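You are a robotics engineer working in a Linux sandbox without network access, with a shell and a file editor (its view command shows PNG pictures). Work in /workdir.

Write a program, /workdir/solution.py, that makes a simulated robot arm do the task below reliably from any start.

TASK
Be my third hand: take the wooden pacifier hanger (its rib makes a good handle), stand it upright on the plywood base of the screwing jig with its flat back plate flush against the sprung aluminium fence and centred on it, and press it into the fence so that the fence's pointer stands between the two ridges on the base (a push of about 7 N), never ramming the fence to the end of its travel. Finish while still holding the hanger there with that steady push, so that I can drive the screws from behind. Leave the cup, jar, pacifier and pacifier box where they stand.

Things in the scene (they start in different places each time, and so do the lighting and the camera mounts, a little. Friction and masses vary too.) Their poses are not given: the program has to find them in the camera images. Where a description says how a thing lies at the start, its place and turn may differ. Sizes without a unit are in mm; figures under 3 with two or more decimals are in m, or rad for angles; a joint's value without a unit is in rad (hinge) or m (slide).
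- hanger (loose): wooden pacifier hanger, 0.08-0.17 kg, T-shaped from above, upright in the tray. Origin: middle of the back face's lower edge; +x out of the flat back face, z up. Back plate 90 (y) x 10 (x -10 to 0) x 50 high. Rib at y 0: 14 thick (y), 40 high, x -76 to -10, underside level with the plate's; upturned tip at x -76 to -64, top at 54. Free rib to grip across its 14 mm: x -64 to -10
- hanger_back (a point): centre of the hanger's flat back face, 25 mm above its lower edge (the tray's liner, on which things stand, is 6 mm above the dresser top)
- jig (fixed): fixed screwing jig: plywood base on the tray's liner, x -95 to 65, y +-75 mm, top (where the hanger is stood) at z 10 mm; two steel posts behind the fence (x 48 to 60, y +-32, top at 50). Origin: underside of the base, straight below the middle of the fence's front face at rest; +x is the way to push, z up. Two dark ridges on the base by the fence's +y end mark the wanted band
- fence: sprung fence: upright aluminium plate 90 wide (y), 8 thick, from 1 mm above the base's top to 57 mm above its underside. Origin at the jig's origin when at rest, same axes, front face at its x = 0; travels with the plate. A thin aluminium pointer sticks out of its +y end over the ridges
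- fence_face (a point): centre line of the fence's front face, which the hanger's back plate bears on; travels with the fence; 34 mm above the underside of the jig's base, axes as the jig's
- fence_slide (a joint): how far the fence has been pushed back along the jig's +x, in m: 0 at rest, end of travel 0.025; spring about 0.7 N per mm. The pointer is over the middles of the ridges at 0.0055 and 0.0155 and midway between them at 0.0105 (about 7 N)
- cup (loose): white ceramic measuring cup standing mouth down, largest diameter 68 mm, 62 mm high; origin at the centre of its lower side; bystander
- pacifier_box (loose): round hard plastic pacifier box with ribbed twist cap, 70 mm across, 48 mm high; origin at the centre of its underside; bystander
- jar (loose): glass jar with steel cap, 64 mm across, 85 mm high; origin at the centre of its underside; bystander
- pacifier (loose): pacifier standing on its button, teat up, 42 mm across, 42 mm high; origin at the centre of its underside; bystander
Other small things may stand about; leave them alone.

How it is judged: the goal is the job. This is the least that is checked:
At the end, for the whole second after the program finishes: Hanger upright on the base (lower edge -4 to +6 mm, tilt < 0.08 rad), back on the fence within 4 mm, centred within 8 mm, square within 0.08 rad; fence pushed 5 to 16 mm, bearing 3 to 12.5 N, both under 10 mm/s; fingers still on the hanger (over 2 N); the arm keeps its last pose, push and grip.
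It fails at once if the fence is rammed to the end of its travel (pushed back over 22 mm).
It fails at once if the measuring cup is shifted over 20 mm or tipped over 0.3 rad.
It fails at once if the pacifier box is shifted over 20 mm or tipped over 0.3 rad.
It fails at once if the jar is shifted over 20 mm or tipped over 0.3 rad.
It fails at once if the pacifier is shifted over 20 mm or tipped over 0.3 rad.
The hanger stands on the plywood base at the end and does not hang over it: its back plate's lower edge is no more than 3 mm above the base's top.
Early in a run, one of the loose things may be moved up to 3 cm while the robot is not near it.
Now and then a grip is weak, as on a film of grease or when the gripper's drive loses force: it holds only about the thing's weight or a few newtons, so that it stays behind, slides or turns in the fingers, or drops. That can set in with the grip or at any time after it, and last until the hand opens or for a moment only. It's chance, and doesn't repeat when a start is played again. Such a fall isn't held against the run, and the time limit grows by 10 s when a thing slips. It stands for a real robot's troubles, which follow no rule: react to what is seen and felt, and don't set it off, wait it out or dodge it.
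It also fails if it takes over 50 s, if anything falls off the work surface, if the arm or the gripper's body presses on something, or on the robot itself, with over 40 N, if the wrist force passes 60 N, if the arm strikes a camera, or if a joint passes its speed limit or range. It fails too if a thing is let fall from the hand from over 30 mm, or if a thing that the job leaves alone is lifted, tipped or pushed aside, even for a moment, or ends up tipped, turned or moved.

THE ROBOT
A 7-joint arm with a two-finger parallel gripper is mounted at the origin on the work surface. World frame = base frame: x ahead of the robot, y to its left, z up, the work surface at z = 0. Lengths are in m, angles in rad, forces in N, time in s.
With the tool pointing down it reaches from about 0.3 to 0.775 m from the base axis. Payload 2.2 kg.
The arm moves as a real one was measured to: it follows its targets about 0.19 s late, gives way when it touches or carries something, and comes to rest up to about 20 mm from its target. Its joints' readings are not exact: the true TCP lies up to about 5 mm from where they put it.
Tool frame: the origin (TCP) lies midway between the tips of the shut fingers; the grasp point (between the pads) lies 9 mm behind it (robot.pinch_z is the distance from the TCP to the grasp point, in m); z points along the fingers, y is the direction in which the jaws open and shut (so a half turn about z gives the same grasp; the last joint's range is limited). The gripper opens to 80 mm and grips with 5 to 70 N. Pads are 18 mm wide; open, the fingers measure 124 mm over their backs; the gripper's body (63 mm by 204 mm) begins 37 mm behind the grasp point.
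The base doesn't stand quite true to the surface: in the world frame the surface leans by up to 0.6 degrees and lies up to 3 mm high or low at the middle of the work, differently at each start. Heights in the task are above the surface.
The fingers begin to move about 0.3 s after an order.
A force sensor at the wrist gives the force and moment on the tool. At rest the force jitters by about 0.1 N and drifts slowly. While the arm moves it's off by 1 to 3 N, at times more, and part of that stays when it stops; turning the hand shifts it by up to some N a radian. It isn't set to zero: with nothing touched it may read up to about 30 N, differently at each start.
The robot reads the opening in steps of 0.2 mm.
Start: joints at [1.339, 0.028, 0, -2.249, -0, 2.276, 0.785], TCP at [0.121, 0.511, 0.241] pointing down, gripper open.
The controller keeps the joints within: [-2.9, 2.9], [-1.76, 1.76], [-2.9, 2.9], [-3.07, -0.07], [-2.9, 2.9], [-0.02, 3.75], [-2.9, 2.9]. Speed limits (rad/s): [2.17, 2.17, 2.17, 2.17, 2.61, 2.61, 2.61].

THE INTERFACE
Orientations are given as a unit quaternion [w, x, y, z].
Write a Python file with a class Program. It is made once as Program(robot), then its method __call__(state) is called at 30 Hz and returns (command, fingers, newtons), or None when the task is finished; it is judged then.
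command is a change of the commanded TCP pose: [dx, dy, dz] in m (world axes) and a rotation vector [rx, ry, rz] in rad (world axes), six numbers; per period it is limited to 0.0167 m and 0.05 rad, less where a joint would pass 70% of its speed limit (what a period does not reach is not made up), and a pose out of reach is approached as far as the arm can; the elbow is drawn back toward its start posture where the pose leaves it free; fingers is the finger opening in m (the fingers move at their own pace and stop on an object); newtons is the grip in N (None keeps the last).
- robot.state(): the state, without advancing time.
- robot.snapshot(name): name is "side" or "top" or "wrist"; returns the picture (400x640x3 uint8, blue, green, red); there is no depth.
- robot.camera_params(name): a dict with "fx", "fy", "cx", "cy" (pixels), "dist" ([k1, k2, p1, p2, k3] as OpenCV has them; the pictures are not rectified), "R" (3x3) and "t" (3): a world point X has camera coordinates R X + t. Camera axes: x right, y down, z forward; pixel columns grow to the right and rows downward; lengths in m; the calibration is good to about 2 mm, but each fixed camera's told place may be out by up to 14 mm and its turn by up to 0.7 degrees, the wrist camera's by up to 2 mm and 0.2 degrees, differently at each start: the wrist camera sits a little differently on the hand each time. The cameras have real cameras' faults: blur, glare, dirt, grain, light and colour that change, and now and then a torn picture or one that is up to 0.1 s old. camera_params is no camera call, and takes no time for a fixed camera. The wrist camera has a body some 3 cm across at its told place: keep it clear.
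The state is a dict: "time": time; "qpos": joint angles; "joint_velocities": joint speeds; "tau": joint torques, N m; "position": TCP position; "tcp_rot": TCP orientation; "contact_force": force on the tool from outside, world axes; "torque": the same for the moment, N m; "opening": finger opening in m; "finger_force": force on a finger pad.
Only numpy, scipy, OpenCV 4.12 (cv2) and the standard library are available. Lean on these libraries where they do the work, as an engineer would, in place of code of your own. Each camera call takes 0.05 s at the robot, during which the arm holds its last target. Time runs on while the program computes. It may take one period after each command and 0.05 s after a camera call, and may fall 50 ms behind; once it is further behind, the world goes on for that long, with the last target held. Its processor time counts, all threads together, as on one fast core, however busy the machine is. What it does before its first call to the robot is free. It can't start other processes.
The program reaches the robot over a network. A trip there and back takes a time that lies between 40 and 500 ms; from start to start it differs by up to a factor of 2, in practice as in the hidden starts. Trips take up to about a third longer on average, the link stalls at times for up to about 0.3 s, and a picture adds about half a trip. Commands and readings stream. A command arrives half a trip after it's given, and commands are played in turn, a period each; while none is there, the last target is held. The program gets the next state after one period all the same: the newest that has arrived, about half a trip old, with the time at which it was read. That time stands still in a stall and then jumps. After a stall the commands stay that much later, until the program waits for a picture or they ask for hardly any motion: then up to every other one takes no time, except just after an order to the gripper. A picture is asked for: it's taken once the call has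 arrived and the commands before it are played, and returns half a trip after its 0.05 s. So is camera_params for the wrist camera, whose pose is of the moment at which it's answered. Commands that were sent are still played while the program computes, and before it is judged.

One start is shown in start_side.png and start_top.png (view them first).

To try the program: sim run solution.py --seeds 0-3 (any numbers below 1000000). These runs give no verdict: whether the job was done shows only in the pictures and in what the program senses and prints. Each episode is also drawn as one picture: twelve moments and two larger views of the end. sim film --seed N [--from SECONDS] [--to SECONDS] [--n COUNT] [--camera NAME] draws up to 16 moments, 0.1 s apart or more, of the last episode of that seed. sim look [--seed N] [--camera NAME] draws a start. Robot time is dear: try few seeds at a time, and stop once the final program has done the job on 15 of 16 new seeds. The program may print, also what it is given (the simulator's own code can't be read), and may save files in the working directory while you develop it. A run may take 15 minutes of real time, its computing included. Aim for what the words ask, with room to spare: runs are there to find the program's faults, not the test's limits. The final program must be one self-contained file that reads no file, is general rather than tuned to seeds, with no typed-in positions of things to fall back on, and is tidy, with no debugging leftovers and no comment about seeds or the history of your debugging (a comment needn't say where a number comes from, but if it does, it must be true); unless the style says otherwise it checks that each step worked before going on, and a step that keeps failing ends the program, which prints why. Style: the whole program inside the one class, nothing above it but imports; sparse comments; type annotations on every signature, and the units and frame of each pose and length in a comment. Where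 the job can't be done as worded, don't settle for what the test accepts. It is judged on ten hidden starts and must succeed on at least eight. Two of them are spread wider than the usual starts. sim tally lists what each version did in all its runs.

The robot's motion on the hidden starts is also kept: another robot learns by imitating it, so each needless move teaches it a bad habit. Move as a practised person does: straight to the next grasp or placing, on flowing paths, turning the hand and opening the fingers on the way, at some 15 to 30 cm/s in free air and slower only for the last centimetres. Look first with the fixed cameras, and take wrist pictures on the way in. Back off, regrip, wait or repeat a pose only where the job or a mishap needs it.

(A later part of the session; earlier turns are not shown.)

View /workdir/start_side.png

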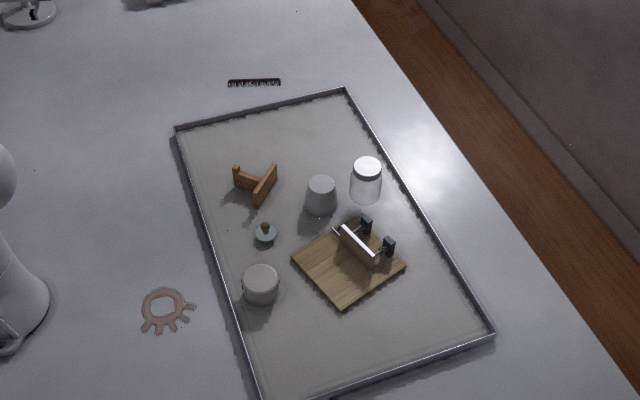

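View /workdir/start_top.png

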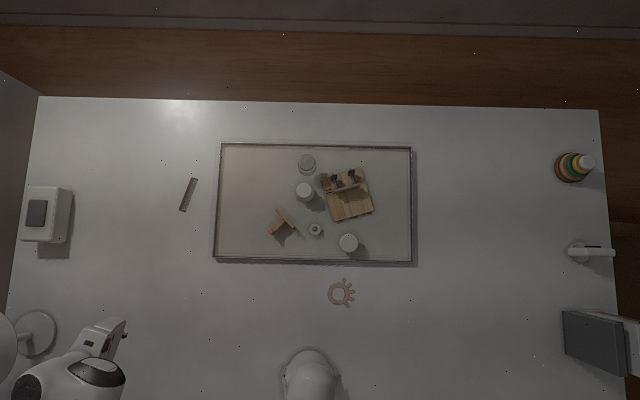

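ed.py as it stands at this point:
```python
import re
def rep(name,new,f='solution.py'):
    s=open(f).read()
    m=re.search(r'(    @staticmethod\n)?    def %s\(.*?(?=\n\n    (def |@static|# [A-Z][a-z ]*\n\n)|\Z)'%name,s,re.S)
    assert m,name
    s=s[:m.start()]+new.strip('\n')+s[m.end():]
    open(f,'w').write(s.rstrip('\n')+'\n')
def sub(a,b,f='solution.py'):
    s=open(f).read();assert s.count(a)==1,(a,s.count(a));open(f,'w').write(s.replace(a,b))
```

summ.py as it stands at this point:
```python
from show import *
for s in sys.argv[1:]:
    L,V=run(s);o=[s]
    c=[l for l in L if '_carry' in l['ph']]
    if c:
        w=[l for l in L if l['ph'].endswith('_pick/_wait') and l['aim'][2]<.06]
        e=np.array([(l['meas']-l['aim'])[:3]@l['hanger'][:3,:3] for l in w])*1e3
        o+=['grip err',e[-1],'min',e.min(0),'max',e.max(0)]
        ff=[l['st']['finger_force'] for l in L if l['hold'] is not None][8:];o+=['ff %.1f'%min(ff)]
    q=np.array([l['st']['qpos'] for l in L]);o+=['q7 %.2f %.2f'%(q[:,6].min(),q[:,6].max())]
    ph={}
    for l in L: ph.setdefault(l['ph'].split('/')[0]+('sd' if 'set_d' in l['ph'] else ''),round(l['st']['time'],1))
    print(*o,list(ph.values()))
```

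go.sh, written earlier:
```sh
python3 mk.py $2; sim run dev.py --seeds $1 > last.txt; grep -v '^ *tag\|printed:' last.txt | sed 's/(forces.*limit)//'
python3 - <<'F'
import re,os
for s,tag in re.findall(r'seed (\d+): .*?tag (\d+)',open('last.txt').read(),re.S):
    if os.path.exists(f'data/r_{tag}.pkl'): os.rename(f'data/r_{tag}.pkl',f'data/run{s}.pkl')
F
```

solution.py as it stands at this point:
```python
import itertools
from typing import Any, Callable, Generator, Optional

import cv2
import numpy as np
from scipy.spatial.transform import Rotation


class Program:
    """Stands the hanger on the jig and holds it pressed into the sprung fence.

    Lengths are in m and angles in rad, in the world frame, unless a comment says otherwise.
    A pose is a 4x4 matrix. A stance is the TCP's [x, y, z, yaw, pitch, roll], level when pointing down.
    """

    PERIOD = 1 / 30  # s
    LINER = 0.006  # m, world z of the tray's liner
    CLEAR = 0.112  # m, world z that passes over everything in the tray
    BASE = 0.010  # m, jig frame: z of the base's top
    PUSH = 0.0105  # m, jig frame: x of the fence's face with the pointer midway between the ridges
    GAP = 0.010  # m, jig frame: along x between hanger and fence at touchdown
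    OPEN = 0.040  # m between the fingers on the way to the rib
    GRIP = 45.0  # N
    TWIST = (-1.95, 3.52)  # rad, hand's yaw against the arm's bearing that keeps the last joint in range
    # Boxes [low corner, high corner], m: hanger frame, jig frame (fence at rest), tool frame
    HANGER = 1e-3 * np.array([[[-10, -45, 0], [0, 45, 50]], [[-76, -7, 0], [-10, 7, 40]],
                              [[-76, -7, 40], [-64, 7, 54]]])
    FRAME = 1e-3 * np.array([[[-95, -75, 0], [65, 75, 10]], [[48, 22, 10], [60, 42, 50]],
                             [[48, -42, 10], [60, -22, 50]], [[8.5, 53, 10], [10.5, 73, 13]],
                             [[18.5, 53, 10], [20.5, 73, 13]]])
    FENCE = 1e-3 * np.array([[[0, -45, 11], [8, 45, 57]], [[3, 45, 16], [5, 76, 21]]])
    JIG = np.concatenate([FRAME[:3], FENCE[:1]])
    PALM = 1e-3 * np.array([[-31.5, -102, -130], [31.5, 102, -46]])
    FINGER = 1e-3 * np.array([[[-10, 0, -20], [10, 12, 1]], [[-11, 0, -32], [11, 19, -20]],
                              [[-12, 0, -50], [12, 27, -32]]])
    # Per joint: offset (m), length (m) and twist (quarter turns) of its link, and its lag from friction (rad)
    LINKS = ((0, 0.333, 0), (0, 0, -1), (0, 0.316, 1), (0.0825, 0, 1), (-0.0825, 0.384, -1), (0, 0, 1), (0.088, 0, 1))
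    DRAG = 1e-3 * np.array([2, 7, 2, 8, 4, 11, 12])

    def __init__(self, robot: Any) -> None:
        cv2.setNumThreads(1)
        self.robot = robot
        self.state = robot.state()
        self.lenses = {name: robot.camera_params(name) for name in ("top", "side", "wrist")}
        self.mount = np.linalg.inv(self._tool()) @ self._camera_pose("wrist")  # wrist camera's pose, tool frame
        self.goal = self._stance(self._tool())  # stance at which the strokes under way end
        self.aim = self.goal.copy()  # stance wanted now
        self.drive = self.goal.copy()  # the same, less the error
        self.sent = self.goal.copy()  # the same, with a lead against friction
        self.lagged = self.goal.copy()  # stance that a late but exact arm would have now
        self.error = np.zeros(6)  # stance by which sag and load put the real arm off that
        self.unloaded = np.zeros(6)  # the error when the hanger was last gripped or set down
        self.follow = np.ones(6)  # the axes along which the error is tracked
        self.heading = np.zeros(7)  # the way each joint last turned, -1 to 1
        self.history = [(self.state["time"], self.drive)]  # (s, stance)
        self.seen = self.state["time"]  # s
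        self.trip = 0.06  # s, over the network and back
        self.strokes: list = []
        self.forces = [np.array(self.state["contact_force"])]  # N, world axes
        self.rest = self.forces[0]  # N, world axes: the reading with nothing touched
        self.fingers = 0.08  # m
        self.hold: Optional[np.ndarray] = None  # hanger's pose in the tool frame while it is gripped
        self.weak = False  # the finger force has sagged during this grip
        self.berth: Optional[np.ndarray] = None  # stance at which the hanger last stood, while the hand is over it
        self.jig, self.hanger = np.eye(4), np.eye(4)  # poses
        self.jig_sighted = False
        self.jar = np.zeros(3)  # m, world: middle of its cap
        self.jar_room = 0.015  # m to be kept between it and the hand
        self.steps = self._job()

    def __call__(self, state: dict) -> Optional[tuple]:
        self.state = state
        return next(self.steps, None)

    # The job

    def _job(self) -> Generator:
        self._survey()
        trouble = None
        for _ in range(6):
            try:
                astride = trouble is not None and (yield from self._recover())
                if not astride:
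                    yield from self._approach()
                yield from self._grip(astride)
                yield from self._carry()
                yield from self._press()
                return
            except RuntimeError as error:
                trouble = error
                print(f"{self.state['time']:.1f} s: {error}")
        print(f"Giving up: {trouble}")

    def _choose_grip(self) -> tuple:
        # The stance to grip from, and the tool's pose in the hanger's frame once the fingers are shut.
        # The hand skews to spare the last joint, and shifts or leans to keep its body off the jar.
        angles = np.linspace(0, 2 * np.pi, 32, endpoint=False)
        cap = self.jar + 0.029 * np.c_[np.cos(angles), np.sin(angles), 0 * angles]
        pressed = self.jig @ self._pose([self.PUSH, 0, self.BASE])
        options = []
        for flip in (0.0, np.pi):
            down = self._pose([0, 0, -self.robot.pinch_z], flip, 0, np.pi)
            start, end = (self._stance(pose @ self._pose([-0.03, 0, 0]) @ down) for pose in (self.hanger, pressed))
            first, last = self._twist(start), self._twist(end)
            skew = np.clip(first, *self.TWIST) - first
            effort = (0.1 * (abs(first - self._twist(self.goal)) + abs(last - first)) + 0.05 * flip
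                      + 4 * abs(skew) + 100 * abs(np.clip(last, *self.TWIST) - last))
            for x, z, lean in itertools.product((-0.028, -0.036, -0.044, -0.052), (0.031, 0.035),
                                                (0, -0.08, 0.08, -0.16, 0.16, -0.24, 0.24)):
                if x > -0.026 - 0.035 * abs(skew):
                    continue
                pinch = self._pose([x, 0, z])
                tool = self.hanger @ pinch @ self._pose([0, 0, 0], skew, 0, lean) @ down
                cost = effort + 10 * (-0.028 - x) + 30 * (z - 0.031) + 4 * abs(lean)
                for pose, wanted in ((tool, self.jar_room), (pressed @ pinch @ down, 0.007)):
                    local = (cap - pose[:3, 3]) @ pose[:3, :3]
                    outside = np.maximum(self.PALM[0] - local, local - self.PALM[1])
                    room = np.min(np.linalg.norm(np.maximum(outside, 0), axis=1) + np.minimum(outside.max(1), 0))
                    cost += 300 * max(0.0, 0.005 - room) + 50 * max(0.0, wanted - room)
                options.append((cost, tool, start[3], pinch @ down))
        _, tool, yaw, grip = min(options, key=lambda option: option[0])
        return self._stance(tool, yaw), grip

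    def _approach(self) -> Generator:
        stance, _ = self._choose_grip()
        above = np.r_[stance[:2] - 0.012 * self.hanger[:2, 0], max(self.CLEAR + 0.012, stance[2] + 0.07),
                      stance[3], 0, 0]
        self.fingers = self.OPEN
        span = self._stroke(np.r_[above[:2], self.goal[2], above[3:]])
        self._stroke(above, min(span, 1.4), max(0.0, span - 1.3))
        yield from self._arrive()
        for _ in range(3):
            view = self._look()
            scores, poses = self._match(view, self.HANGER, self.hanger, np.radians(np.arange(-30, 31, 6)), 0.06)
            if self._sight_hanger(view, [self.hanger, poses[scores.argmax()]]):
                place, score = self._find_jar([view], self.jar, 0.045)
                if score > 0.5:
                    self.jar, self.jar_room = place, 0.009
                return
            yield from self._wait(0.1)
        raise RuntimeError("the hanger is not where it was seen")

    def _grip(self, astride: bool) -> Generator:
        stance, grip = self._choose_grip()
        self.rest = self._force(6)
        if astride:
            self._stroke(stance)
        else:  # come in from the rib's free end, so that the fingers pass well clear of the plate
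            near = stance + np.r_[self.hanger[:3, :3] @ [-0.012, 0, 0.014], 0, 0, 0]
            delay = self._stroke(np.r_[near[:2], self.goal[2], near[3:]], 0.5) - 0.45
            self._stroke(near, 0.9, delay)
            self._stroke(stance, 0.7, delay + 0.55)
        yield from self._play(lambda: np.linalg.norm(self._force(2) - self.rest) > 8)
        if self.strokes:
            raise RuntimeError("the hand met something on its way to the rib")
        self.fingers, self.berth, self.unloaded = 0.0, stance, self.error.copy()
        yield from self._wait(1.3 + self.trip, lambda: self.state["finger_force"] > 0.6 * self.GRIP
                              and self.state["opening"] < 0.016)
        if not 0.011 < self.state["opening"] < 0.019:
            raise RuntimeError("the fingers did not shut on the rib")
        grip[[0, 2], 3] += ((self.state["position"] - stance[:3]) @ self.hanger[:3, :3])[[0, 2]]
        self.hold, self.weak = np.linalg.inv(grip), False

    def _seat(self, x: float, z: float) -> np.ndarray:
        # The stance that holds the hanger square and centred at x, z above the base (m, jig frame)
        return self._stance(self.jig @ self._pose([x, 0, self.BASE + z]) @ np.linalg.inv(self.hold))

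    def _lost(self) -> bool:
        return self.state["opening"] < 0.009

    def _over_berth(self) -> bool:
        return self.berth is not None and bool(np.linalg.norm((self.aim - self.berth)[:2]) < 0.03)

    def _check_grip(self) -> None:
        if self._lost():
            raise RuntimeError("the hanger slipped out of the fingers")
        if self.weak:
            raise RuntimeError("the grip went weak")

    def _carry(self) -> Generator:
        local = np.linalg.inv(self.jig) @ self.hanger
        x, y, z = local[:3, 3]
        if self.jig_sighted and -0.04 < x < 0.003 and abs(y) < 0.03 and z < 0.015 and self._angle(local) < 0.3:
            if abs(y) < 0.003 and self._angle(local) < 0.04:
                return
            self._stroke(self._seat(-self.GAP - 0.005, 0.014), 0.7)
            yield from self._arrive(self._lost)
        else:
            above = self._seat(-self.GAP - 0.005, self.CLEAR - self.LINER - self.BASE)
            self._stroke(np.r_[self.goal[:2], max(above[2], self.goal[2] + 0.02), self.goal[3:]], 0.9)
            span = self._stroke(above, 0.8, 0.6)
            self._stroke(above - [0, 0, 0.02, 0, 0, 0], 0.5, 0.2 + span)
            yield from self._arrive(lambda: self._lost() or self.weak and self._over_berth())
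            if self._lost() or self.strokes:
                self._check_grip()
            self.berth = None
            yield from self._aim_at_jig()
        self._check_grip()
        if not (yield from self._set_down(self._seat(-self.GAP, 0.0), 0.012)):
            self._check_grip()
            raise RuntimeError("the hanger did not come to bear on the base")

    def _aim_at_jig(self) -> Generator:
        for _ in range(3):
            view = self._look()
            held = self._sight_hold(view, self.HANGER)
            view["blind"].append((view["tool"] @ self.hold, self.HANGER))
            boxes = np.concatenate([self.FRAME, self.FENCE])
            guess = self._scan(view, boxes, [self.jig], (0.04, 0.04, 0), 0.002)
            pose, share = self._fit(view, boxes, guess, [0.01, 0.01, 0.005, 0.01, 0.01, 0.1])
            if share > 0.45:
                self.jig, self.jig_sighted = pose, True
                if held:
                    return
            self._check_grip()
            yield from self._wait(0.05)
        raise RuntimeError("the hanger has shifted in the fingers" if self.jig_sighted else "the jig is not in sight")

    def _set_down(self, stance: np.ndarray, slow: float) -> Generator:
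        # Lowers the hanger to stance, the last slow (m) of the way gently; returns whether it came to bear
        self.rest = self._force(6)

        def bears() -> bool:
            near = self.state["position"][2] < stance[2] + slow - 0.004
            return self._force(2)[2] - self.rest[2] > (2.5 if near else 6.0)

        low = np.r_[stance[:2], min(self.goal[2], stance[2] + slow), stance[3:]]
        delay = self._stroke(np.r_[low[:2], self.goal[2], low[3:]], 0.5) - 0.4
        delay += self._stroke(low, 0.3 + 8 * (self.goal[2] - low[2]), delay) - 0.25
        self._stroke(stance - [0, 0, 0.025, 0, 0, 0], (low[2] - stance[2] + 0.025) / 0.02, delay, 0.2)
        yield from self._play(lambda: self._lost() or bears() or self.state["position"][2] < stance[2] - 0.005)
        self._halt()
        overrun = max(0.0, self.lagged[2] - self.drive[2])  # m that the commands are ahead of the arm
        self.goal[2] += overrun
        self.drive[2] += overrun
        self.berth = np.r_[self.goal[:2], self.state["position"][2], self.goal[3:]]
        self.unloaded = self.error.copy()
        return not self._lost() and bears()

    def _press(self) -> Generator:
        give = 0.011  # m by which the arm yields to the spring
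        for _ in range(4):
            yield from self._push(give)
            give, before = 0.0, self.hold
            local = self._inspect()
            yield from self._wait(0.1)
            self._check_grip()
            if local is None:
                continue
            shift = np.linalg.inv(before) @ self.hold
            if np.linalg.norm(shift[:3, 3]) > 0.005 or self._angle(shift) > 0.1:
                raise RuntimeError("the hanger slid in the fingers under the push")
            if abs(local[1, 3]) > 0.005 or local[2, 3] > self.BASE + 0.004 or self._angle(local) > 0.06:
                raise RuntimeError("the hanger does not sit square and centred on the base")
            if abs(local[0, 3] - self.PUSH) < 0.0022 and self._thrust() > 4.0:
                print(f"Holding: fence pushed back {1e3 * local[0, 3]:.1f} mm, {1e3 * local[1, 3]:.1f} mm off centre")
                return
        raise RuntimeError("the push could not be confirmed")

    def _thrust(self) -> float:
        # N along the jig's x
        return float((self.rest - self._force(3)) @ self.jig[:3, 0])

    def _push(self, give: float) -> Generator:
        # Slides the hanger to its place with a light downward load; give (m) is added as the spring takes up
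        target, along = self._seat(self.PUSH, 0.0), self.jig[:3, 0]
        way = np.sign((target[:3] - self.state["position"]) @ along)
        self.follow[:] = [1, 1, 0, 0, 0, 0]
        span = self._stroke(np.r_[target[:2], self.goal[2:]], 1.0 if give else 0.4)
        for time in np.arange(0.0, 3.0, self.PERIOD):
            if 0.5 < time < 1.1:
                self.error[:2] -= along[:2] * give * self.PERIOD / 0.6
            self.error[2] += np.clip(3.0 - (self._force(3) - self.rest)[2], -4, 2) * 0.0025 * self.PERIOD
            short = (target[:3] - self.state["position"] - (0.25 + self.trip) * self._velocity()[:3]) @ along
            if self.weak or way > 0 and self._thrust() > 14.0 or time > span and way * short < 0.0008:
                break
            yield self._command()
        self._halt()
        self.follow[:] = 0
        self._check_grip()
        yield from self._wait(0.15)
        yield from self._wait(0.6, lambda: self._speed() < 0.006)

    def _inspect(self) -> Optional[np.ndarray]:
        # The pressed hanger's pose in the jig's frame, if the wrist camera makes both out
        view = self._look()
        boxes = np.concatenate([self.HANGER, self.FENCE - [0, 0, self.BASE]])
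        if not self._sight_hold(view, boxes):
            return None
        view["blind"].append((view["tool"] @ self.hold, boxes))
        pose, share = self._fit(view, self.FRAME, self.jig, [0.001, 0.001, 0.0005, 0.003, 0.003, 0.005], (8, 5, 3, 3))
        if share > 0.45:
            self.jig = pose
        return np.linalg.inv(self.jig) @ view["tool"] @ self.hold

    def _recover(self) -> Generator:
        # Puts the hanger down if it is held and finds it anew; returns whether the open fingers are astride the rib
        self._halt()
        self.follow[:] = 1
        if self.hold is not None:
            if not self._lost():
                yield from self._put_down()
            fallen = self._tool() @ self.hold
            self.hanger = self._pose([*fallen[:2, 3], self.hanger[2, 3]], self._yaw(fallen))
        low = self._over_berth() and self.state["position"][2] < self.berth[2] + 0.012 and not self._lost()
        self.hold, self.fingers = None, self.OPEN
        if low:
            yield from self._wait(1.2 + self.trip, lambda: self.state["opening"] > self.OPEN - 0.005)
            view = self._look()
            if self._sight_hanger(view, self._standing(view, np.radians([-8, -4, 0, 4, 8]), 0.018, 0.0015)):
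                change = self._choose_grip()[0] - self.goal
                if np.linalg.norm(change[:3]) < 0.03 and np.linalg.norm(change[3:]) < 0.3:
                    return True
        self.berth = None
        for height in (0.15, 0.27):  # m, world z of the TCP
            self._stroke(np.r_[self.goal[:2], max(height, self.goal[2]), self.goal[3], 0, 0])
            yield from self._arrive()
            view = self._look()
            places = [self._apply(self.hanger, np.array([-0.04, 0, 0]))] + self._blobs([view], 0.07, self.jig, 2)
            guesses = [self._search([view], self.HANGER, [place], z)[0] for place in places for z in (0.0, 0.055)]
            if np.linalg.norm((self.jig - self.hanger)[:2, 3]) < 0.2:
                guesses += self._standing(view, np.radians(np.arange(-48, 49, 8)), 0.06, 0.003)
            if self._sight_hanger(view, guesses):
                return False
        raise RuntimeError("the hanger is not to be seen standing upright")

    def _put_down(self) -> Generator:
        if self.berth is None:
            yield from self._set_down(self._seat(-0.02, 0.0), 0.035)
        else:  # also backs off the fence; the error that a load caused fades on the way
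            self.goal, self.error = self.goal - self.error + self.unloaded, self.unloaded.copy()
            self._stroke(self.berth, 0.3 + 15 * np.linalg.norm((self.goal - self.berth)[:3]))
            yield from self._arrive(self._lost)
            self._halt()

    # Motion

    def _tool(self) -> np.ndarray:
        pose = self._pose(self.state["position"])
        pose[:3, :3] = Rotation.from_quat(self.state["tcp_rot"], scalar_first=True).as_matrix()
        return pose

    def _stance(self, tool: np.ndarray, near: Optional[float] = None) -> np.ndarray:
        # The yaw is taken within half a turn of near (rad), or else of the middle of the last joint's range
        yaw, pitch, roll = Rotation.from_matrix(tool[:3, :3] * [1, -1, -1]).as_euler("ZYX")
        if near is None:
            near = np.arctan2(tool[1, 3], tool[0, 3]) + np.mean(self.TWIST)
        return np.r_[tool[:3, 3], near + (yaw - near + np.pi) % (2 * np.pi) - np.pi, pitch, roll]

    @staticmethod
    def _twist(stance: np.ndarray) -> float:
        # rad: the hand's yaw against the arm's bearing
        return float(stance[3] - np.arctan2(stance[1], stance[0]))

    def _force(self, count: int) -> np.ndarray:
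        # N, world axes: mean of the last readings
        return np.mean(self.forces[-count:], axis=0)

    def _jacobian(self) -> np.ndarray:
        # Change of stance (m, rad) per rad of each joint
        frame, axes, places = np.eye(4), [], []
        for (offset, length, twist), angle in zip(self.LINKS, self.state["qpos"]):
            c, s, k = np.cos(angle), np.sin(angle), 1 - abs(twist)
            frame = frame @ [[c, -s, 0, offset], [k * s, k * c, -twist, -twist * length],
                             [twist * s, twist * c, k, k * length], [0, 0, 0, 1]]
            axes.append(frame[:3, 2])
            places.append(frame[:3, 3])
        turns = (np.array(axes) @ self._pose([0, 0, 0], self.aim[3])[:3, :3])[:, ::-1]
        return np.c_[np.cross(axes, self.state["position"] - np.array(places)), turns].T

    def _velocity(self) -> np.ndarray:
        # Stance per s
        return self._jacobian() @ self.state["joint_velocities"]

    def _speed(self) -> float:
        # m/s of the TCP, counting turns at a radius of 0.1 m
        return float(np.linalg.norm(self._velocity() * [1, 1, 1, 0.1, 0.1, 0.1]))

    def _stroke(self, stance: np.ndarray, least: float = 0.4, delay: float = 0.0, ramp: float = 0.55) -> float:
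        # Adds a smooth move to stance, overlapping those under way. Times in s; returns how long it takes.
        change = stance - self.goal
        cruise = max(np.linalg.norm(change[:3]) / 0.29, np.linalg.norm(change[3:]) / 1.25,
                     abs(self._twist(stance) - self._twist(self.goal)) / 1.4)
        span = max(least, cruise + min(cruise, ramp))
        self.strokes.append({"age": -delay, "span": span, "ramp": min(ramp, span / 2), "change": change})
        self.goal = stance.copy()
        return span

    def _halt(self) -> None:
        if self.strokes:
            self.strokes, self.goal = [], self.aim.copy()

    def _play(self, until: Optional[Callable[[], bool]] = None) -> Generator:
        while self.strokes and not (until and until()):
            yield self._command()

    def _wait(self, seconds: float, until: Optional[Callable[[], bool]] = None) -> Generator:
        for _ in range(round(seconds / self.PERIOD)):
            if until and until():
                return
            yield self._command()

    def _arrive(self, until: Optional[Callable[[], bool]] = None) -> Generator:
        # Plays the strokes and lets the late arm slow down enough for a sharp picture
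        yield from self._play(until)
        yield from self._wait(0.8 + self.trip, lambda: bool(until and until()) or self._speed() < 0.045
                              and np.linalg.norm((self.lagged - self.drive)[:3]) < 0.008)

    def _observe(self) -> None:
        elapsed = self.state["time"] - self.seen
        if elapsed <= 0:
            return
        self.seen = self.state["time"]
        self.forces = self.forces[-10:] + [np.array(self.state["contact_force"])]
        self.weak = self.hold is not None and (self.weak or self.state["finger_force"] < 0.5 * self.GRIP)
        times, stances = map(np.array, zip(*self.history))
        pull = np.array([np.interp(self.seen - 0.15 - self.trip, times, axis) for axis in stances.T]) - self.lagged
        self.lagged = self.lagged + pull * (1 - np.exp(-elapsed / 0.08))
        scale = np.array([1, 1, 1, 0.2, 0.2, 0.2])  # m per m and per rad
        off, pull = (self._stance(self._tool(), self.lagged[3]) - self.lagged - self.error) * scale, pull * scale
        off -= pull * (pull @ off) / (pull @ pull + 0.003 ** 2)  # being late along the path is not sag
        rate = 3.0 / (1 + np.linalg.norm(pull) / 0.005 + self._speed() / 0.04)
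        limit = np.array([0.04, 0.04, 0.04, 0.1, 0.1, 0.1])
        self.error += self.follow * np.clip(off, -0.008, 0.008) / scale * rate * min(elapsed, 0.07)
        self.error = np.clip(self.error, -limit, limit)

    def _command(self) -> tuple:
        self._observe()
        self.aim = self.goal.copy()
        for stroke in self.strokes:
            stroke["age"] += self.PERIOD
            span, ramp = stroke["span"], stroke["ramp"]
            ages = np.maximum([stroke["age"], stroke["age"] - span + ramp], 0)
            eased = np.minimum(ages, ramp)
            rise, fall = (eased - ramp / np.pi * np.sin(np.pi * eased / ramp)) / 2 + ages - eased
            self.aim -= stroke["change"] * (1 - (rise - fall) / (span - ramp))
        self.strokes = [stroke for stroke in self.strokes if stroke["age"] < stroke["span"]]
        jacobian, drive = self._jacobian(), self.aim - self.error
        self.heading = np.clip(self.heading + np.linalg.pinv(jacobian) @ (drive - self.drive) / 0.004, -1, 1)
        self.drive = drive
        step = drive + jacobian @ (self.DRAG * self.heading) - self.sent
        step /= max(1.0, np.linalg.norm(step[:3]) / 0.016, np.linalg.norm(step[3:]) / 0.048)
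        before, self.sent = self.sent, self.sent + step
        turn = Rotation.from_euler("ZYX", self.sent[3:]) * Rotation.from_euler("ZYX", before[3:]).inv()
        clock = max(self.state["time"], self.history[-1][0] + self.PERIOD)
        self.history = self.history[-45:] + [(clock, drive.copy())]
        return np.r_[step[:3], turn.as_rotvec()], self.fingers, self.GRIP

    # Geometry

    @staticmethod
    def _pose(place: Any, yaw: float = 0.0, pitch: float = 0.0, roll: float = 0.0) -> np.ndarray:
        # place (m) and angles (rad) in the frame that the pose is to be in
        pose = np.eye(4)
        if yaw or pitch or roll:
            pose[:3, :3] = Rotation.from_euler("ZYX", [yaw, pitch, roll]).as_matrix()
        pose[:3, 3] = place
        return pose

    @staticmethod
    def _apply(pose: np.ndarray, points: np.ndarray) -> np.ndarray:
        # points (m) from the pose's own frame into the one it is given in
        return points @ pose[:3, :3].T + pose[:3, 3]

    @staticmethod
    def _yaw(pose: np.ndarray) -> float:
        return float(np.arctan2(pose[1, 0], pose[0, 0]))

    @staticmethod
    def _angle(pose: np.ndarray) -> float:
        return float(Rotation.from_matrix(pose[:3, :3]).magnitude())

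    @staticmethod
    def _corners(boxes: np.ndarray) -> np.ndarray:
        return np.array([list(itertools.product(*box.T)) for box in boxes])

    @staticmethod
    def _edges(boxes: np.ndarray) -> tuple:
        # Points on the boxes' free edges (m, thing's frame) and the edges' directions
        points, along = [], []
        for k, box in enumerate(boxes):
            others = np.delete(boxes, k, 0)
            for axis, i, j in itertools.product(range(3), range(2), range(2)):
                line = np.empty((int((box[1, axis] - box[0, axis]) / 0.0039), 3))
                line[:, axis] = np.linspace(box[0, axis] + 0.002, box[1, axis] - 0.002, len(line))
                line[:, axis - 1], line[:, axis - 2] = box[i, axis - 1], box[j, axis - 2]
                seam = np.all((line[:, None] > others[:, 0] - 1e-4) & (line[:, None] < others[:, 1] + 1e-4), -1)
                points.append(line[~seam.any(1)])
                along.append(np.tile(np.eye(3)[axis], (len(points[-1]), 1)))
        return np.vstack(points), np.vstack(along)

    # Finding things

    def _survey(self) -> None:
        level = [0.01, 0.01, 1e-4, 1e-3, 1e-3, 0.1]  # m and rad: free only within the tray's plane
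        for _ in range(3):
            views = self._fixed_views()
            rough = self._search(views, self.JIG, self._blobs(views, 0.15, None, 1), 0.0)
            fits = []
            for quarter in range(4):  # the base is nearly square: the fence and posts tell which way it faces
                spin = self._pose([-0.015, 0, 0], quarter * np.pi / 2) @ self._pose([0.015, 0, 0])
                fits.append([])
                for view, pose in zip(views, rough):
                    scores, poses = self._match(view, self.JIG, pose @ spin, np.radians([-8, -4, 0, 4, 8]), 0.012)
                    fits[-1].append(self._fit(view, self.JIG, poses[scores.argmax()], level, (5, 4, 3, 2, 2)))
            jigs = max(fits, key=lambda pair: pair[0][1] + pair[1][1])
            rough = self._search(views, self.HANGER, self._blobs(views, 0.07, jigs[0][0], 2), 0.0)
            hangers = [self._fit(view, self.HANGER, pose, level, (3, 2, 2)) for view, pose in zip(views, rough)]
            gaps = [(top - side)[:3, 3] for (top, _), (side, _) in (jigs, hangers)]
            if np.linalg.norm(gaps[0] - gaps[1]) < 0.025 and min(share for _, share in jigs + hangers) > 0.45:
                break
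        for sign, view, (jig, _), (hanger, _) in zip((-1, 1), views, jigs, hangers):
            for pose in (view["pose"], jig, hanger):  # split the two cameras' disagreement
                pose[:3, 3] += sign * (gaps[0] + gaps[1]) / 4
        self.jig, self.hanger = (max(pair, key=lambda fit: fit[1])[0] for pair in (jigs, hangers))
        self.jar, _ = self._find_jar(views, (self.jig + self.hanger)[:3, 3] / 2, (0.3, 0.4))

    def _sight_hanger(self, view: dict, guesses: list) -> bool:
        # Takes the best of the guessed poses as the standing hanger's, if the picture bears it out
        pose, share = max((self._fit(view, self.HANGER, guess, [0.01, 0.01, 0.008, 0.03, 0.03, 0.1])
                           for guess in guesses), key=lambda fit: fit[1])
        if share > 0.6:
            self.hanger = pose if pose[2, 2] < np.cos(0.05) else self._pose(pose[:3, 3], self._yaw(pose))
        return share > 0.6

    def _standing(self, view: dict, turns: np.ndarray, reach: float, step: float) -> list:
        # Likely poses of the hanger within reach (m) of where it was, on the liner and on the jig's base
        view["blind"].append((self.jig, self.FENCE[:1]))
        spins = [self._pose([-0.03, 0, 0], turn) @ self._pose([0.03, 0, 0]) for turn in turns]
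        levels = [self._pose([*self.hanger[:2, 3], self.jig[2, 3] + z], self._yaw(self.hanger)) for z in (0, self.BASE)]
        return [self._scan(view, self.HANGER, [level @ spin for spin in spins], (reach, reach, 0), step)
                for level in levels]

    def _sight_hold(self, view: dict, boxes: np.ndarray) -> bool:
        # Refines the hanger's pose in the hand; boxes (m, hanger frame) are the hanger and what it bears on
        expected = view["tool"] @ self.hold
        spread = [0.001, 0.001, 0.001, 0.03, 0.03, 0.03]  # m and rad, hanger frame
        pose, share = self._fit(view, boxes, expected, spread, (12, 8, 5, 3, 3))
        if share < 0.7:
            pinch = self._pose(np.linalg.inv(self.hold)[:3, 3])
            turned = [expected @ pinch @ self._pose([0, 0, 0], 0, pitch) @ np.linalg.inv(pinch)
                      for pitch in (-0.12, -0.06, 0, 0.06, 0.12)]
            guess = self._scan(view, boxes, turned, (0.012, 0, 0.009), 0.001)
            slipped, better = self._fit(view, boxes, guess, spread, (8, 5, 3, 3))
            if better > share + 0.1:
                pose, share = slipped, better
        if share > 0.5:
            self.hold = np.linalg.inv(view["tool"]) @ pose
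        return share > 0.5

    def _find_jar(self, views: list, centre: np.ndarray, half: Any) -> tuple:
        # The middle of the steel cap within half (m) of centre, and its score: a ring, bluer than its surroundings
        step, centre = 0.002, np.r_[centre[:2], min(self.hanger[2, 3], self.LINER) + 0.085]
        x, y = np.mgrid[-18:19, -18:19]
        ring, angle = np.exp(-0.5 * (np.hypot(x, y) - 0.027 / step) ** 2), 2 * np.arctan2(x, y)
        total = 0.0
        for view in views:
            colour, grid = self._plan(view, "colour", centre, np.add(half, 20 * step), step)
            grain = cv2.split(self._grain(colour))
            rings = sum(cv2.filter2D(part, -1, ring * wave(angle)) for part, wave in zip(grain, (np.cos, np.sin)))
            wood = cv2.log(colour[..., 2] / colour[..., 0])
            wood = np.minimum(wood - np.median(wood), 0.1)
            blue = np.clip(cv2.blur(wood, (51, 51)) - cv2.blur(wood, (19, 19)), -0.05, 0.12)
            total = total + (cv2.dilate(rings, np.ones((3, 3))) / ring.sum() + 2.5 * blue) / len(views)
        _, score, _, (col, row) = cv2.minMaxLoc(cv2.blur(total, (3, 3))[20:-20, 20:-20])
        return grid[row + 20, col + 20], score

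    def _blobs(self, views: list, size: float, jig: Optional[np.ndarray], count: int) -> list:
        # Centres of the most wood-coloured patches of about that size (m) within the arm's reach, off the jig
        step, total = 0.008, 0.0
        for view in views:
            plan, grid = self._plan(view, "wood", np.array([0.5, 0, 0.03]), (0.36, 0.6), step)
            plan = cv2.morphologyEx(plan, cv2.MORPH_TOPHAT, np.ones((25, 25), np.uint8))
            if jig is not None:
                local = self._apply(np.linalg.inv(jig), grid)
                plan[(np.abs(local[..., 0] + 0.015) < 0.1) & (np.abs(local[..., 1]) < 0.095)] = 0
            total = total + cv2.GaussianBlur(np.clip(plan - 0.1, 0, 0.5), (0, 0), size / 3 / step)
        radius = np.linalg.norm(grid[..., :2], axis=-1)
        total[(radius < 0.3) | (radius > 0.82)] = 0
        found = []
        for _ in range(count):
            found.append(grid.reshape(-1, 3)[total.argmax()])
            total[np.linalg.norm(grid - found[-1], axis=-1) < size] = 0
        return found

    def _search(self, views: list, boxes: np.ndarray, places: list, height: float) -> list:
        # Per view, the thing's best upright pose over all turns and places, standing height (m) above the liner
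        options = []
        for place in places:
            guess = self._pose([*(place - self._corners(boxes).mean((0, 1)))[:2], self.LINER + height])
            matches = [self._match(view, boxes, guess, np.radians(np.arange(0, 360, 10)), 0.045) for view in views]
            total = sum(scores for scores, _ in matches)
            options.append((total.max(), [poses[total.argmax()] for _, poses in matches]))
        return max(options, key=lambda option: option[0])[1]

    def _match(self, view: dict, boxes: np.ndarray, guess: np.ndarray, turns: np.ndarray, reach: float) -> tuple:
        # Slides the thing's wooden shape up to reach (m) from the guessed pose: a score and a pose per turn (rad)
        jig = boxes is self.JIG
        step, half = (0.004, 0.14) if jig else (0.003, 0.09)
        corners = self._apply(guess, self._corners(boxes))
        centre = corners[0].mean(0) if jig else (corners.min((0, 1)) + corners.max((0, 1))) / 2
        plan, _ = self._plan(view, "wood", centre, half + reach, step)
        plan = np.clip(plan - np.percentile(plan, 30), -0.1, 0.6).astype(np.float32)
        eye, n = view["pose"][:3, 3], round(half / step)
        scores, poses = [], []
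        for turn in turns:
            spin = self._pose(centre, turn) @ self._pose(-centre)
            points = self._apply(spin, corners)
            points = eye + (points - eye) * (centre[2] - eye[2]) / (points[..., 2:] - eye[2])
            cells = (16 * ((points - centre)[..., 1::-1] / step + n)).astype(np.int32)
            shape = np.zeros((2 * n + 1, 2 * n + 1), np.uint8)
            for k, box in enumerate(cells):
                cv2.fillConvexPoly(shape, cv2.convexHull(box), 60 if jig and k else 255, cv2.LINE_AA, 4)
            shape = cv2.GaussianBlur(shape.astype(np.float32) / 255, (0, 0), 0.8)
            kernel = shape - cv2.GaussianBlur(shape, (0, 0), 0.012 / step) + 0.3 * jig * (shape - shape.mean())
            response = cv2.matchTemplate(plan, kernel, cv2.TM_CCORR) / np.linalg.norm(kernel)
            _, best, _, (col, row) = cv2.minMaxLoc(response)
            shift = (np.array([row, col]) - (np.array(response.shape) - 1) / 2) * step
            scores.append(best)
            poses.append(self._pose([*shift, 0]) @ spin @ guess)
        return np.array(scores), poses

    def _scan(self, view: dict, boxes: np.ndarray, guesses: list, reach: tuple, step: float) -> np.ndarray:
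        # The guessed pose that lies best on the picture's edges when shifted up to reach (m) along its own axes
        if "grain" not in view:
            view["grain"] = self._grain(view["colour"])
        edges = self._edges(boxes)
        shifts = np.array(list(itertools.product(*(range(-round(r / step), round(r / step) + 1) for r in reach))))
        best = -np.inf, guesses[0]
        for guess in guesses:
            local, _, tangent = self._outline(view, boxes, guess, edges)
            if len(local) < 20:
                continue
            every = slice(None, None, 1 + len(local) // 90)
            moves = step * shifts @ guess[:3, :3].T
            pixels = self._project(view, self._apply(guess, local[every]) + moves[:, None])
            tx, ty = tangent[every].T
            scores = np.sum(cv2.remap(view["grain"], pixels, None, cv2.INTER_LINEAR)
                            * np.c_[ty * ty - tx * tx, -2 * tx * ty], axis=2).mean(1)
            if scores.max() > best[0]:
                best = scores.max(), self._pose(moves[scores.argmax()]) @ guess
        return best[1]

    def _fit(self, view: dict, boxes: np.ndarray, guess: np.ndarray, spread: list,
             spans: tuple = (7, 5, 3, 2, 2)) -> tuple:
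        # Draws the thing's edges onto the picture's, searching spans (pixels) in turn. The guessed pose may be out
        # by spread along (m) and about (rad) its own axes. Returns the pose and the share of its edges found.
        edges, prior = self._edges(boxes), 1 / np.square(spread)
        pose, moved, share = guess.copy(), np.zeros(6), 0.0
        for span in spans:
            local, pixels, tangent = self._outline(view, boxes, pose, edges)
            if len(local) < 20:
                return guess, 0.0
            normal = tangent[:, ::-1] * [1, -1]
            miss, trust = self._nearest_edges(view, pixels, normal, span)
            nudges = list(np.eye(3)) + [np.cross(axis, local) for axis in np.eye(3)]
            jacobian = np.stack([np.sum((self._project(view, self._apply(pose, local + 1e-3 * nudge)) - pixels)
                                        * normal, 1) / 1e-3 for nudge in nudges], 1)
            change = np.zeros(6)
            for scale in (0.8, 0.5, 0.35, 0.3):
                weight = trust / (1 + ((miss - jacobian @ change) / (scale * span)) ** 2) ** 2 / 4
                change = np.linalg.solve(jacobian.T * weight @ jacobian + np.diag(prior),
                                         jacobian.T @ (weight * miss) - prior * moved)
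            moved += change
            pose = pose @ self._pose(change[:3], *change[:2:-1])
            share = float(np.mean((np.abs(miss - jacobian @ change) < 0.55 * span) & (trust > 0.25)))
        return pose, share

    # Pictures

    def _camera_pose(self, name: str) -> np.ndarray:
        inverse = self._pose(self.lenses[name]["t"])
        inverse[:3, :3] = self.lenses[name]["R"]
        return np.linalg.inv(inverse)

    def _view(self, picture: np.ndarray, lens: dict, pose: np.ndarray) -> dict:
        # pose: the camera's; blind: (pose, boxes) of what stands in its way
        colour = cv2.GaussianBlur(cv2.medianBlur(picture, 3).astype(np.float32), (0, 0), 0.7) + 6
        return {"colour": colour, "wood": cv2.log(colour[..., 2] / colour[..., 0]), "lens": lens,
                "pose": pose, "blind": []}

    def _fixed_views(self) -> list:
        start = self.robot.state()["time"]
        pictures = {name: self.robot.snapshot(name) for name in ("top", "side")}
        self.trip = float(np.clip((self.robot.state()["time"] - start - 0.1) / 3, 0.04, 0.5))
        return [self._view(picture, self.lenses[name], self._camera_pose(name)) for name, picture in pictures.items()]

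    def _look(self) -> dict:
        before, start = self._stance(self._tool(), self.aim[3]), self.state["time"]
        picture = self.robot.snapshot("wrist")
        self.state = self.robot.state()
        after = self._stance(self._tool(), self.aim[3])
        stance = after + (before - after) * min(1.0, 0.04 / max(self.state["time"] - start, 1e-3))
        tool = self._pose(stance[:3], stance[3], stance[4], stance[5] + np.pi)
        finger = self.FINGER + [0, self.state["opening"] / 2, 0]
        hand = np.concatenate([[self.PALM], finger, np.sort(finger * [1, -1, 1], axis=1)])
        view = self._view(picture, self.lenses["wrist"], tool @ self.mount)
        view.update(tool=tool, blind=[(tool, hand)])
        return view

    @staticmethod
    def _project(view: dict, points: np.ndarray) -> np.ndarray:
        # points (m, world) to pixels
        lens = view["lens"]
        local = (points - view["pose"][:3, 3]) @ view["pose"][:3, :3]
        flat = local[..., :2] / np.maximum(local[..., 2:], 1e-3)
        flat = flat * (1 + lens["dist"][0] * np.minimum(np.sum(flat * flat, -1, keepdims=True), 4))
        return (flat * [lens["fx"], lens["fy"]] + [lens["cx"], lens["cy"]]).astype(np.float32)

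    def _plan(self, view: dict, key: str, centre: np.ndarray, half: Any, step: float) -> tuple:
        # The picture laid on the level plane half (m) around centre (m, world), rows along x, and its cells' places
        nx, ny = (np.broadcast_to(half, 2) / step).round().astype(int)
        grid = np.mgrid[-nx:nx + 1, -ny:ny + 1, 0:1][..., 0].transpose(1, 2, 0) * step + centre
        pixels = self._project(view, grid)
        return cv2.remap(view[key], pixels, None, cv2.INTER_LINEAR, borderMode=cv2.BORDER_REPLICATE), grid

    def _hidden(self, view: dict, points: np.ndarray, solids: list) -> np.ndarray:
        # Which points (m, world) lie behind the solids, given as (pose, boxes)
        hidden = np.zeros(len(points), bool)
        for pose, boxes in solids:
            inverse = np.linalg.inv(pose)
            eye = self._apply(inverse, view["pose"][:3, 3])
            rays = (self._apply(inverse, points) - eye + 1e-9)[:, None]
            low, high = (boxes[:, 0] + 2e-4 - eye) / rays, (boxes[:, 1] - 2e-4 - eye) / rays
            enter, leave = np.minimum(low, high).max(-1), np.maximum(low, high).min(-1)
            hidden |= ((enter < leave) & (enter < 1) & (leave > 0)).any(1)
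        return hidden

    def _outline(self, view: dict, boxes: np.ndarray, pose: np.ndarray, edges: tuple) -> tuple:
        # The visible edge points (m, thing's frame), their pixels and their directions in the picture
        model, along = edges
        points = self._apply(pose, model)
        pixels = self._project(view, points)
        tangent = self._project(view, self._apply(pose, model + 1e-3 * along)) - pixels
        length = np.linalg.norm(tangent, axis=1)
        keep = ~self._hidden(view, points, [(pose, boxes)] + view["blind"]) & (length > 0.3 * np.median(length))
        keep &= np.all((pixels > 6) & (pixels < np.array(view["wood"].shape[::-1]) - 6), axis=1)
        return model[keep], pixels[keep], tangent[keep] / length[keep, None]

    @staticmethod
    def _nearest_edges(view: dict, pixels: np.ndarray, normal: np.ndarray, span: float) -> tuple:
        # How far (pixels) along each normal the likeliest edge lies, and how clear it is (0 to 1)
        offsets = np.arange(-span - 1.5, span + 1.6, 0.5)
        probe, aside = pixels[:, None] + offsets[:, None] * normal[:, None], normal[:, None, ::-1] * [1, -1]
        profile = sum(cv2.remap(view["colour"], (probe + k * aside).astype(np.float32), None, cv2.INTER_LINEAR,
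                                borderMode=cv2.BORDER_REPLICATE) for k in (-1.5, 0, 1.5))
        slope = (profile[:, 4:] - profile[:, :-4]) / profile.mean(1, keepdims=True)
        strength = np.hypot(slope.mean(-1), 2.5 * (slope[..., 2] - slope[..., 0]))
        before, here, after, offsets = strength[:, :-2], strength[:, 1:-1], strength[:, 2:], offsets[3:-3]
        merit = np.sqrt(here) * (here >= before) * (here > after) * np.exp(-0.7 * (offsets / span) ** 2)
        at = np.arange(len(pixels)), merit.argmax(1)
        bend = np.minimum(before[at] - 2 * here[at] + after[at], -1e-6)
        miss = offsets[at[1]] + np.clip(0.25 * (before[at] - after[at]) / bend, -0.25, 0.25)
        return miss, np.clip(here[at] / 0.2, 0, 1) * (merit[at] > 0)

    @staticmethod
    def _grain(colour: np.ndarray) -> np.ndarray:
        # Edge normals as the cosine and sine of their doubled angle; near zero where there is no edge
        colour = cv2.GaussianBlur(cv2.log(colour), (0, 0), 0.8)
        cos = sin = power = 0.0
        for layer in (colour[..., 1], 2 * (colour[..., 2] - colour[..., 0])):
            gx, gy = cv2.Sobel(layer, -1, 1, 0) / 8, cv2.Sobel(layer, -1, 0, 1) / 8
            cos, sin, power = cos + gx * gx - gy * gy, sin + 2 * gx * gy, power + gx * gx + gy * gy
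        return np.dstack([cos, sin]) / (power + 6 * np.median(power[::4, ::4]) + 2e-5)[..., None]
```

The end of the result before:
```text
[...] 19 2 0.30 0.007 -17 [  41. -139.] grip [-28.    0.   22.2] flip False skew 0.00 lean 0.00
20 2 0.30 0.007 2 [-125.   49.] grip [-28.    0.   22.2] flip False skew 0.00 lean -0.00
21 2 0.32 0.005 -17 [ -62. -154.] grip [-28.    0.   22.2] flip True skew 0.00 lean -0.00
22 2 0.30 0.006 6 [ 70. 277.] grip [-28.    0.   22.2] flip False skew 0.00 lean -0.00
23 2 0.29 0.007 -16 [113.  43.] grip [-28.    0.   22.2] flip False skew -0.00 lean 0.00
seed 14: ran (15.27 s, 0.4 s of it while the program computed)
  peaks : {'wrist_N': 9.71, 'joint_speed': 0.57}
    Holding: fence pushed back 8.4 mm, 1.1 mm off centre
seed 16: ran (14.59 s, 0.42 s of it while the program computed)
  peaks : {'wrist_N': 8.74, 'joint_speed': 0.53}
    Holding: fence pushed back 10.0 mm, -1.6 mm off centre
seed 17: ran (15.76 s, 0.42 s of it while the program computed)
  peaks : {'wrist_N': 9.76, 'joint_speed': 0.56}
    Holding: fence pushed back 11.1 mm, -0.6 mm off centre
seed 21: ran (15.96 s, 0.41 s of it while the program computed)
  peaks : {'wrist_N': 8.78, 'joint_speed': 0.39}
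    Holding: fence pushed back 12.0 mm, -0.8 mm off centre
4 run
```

```bash
cd /workdir; python3 - <<'E'
from ed import *
sub("+ 0.05 * flip","+ 0.08 * flip")
sub('''            for x, z, lean in itertools.product((-0.028, -0.036, -0.044, -0.052), (0.031, 0.035),
                                                (0, -0.08, 0.08, -0.16, 0.16, -0.24, 0.24)):
                if x > -0.026 - 0.035 * abs(skew):
                    continue
''','''            for x, y, z, lean in itertools.product((-0.028, -0.036, -0.044, -0.052), np.arange(-2, 3) * 0.008,
                                                   (0.031, 0.035), np.arange(-3, 4) * 0.08):
                if x > -0.026 - (0.035 + 2 * abs(y)) * abs(skew) or y * lean > 0:
                    continue
''')
sub("self._pose([0, 0, 0], skew, 0, lean)","self._pose([0, y, 0], skew, 0, lean)")
sub("+ 30 * (z - 0.031) + 4 * abs(lean)","+ 40 * abs(y) + 30 * (z - 0.031) + 5 * abs(lean)")
sub("options.append((cost, tool, start[3], pinch @ down))\n        _, tool, yaw, grip =","options.append((cost, tool, start[3], pinch @ down, self.OPEN + 1.6 * abs(y)))\n        _, tool, yaw, grip, opening =")
sub("return self._stance(tool, yaw), grip","return self._stance(tool, yaw), grip, opening")
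sub("        # The stance to grip from, and the tool's pose in the hanger's frame once the fingers are shut.","        # The stance to grip from, the tool's pose in the hanger's frame once gripped, and the opening (m) needed.")
sub("stance, _ = self._choose_grip()","stance, _, self.fingers = self._choose_grip()")
sub("        self.fingers = self.OPEN\n        span","        span")
sub("stance, grip = self._choose_grip()","stance, grip, self.fingers = self._choose_grip()")
sub("yield from self._wait(1.3 + self.trip, lambda: self.state[\"finger_force\"]","yield from self._wait(1.4 + self.trip, lambda: self.state[\"finger_force\"]")
E
mkinj(){ cat > inj_$1.txt <<E
ph=s.L[-1]['ph']
if not hasattr(s,'t0') and '$2' in ph: s.t0=st['time']+$3
if hasattr(s,'t0') and st['time']>s.t0 and c is not None and not hasattr(s,'over'):
    if c[1]>0.02: s.over=1
    elif '$4'=='weak': c=(c[0],c[1],5.0)
    elif st['time']<s.t0+0.2: c=(c[0],0.022,c[2])
E
}
mkinj a _carry 0.0 weak; mkinj b _carry 1.2 weak; mkinj c _push 0.7 weak; mkinj d _carry 0.4 drop; mkinj e _set_down -0.1 drop;  mkinj f _carry 1.5 drop
for p in a:2 b:3 c:4 d:5 e:7 f:8; do bash go.sh ${p#*:} inj_${p%:*}.txt | grep -v '^1 run'; done; python3 summ.py 2 3 4 5 7 8
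```

```text
seed 2: ran (21.43 s, 0.67 s of it while the program computed)
  peaks : {'wrist_N': 10.05, 'joint_speed': 0.42}
    7.0 s: the grip went weak
    9.8 s: the grip went weak
    Holding: fence pushed back 10.7 mm, -2.8 mm off centre
seed 2 drawn, picture: /workdir/pics/film_57_2.png
seed 3: ran (18.32 s, 0.54 s of it while the program computed)
  peaks : {'wrist_N': 10.12, 'joint_speed': 0.34}
    8.6 s: the grip went weak
    Holding: fence pushed back 9.5 mm, -0.3 mm off centre
seed 3 drawn, picture: /workdir/pics/film_58_3.png
seed 4: ran (23.1 s, 0.48 s of it while the program computed)
  peaks : {'wrist_N': 10.79, 'joint_speed': 0.55}
    13.6 s: the grip went weak
    Holding: fence pushed back 11.8 mm, -0.7 mm off centre
seed 4 drawn, picture: /workdir/pics/film_59_4.png
seed 5: ran (23.72 s, 0.68 s of it while the program computed)
  peaks : {'wrist_N': 8.92, 'joint_speed': 0.48}
    6.7 s: the grip went weak
    14.2 s: the grip went weak
    Holding: fence pushed back 8.8 mm, -0.2 mm off centre
seed 5 drawn, picture: /workdir/pics/film_60_5.png
seed 7: ran (24.52 s, 1.09 s of it while the program computed)
  peaks : {'wrist_N': 9.91, 'joint_speed': 0.35}
    9.4 s: the hanger slipped out of the fingers
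    14.7 s: the grip went weak
    Holding: fence pushed back 9.6 mm, -1.0 mm off centre
seed 7 drawn, picture: /workdir/pics/film_61_7.png
seed 8: ran (29.42 s, 2.76 s of it while the program computed)
  peaks : {'wrist_N': 39.07, 'joint_speed': 0.55}
    9.3 s: the hanger slipped out of the fingers
    13.6 s: the hand met something on its way to the rib
    17.1 s: the hand met something on its way to the rib
    20.7 s: the hand met something on its way to the rib
    24.2 s: the hand met something on its way to the rib
    28.0 s: the hand met something on its way to the rib
    Giving up: the hand met something on its way to the rib
seed 8 drawn, picture: /workdir/pics/film_62_8.png
Traceback (most recent call last):
  File "/workdir/summ.py", line 8, in <module>
    o+=['grip err',e[-1],'min',e.min(0),'max',e.max(0)]
                   ~^^^^
IndexError: index -1 is out of bounds for axis 0 with size 0
```

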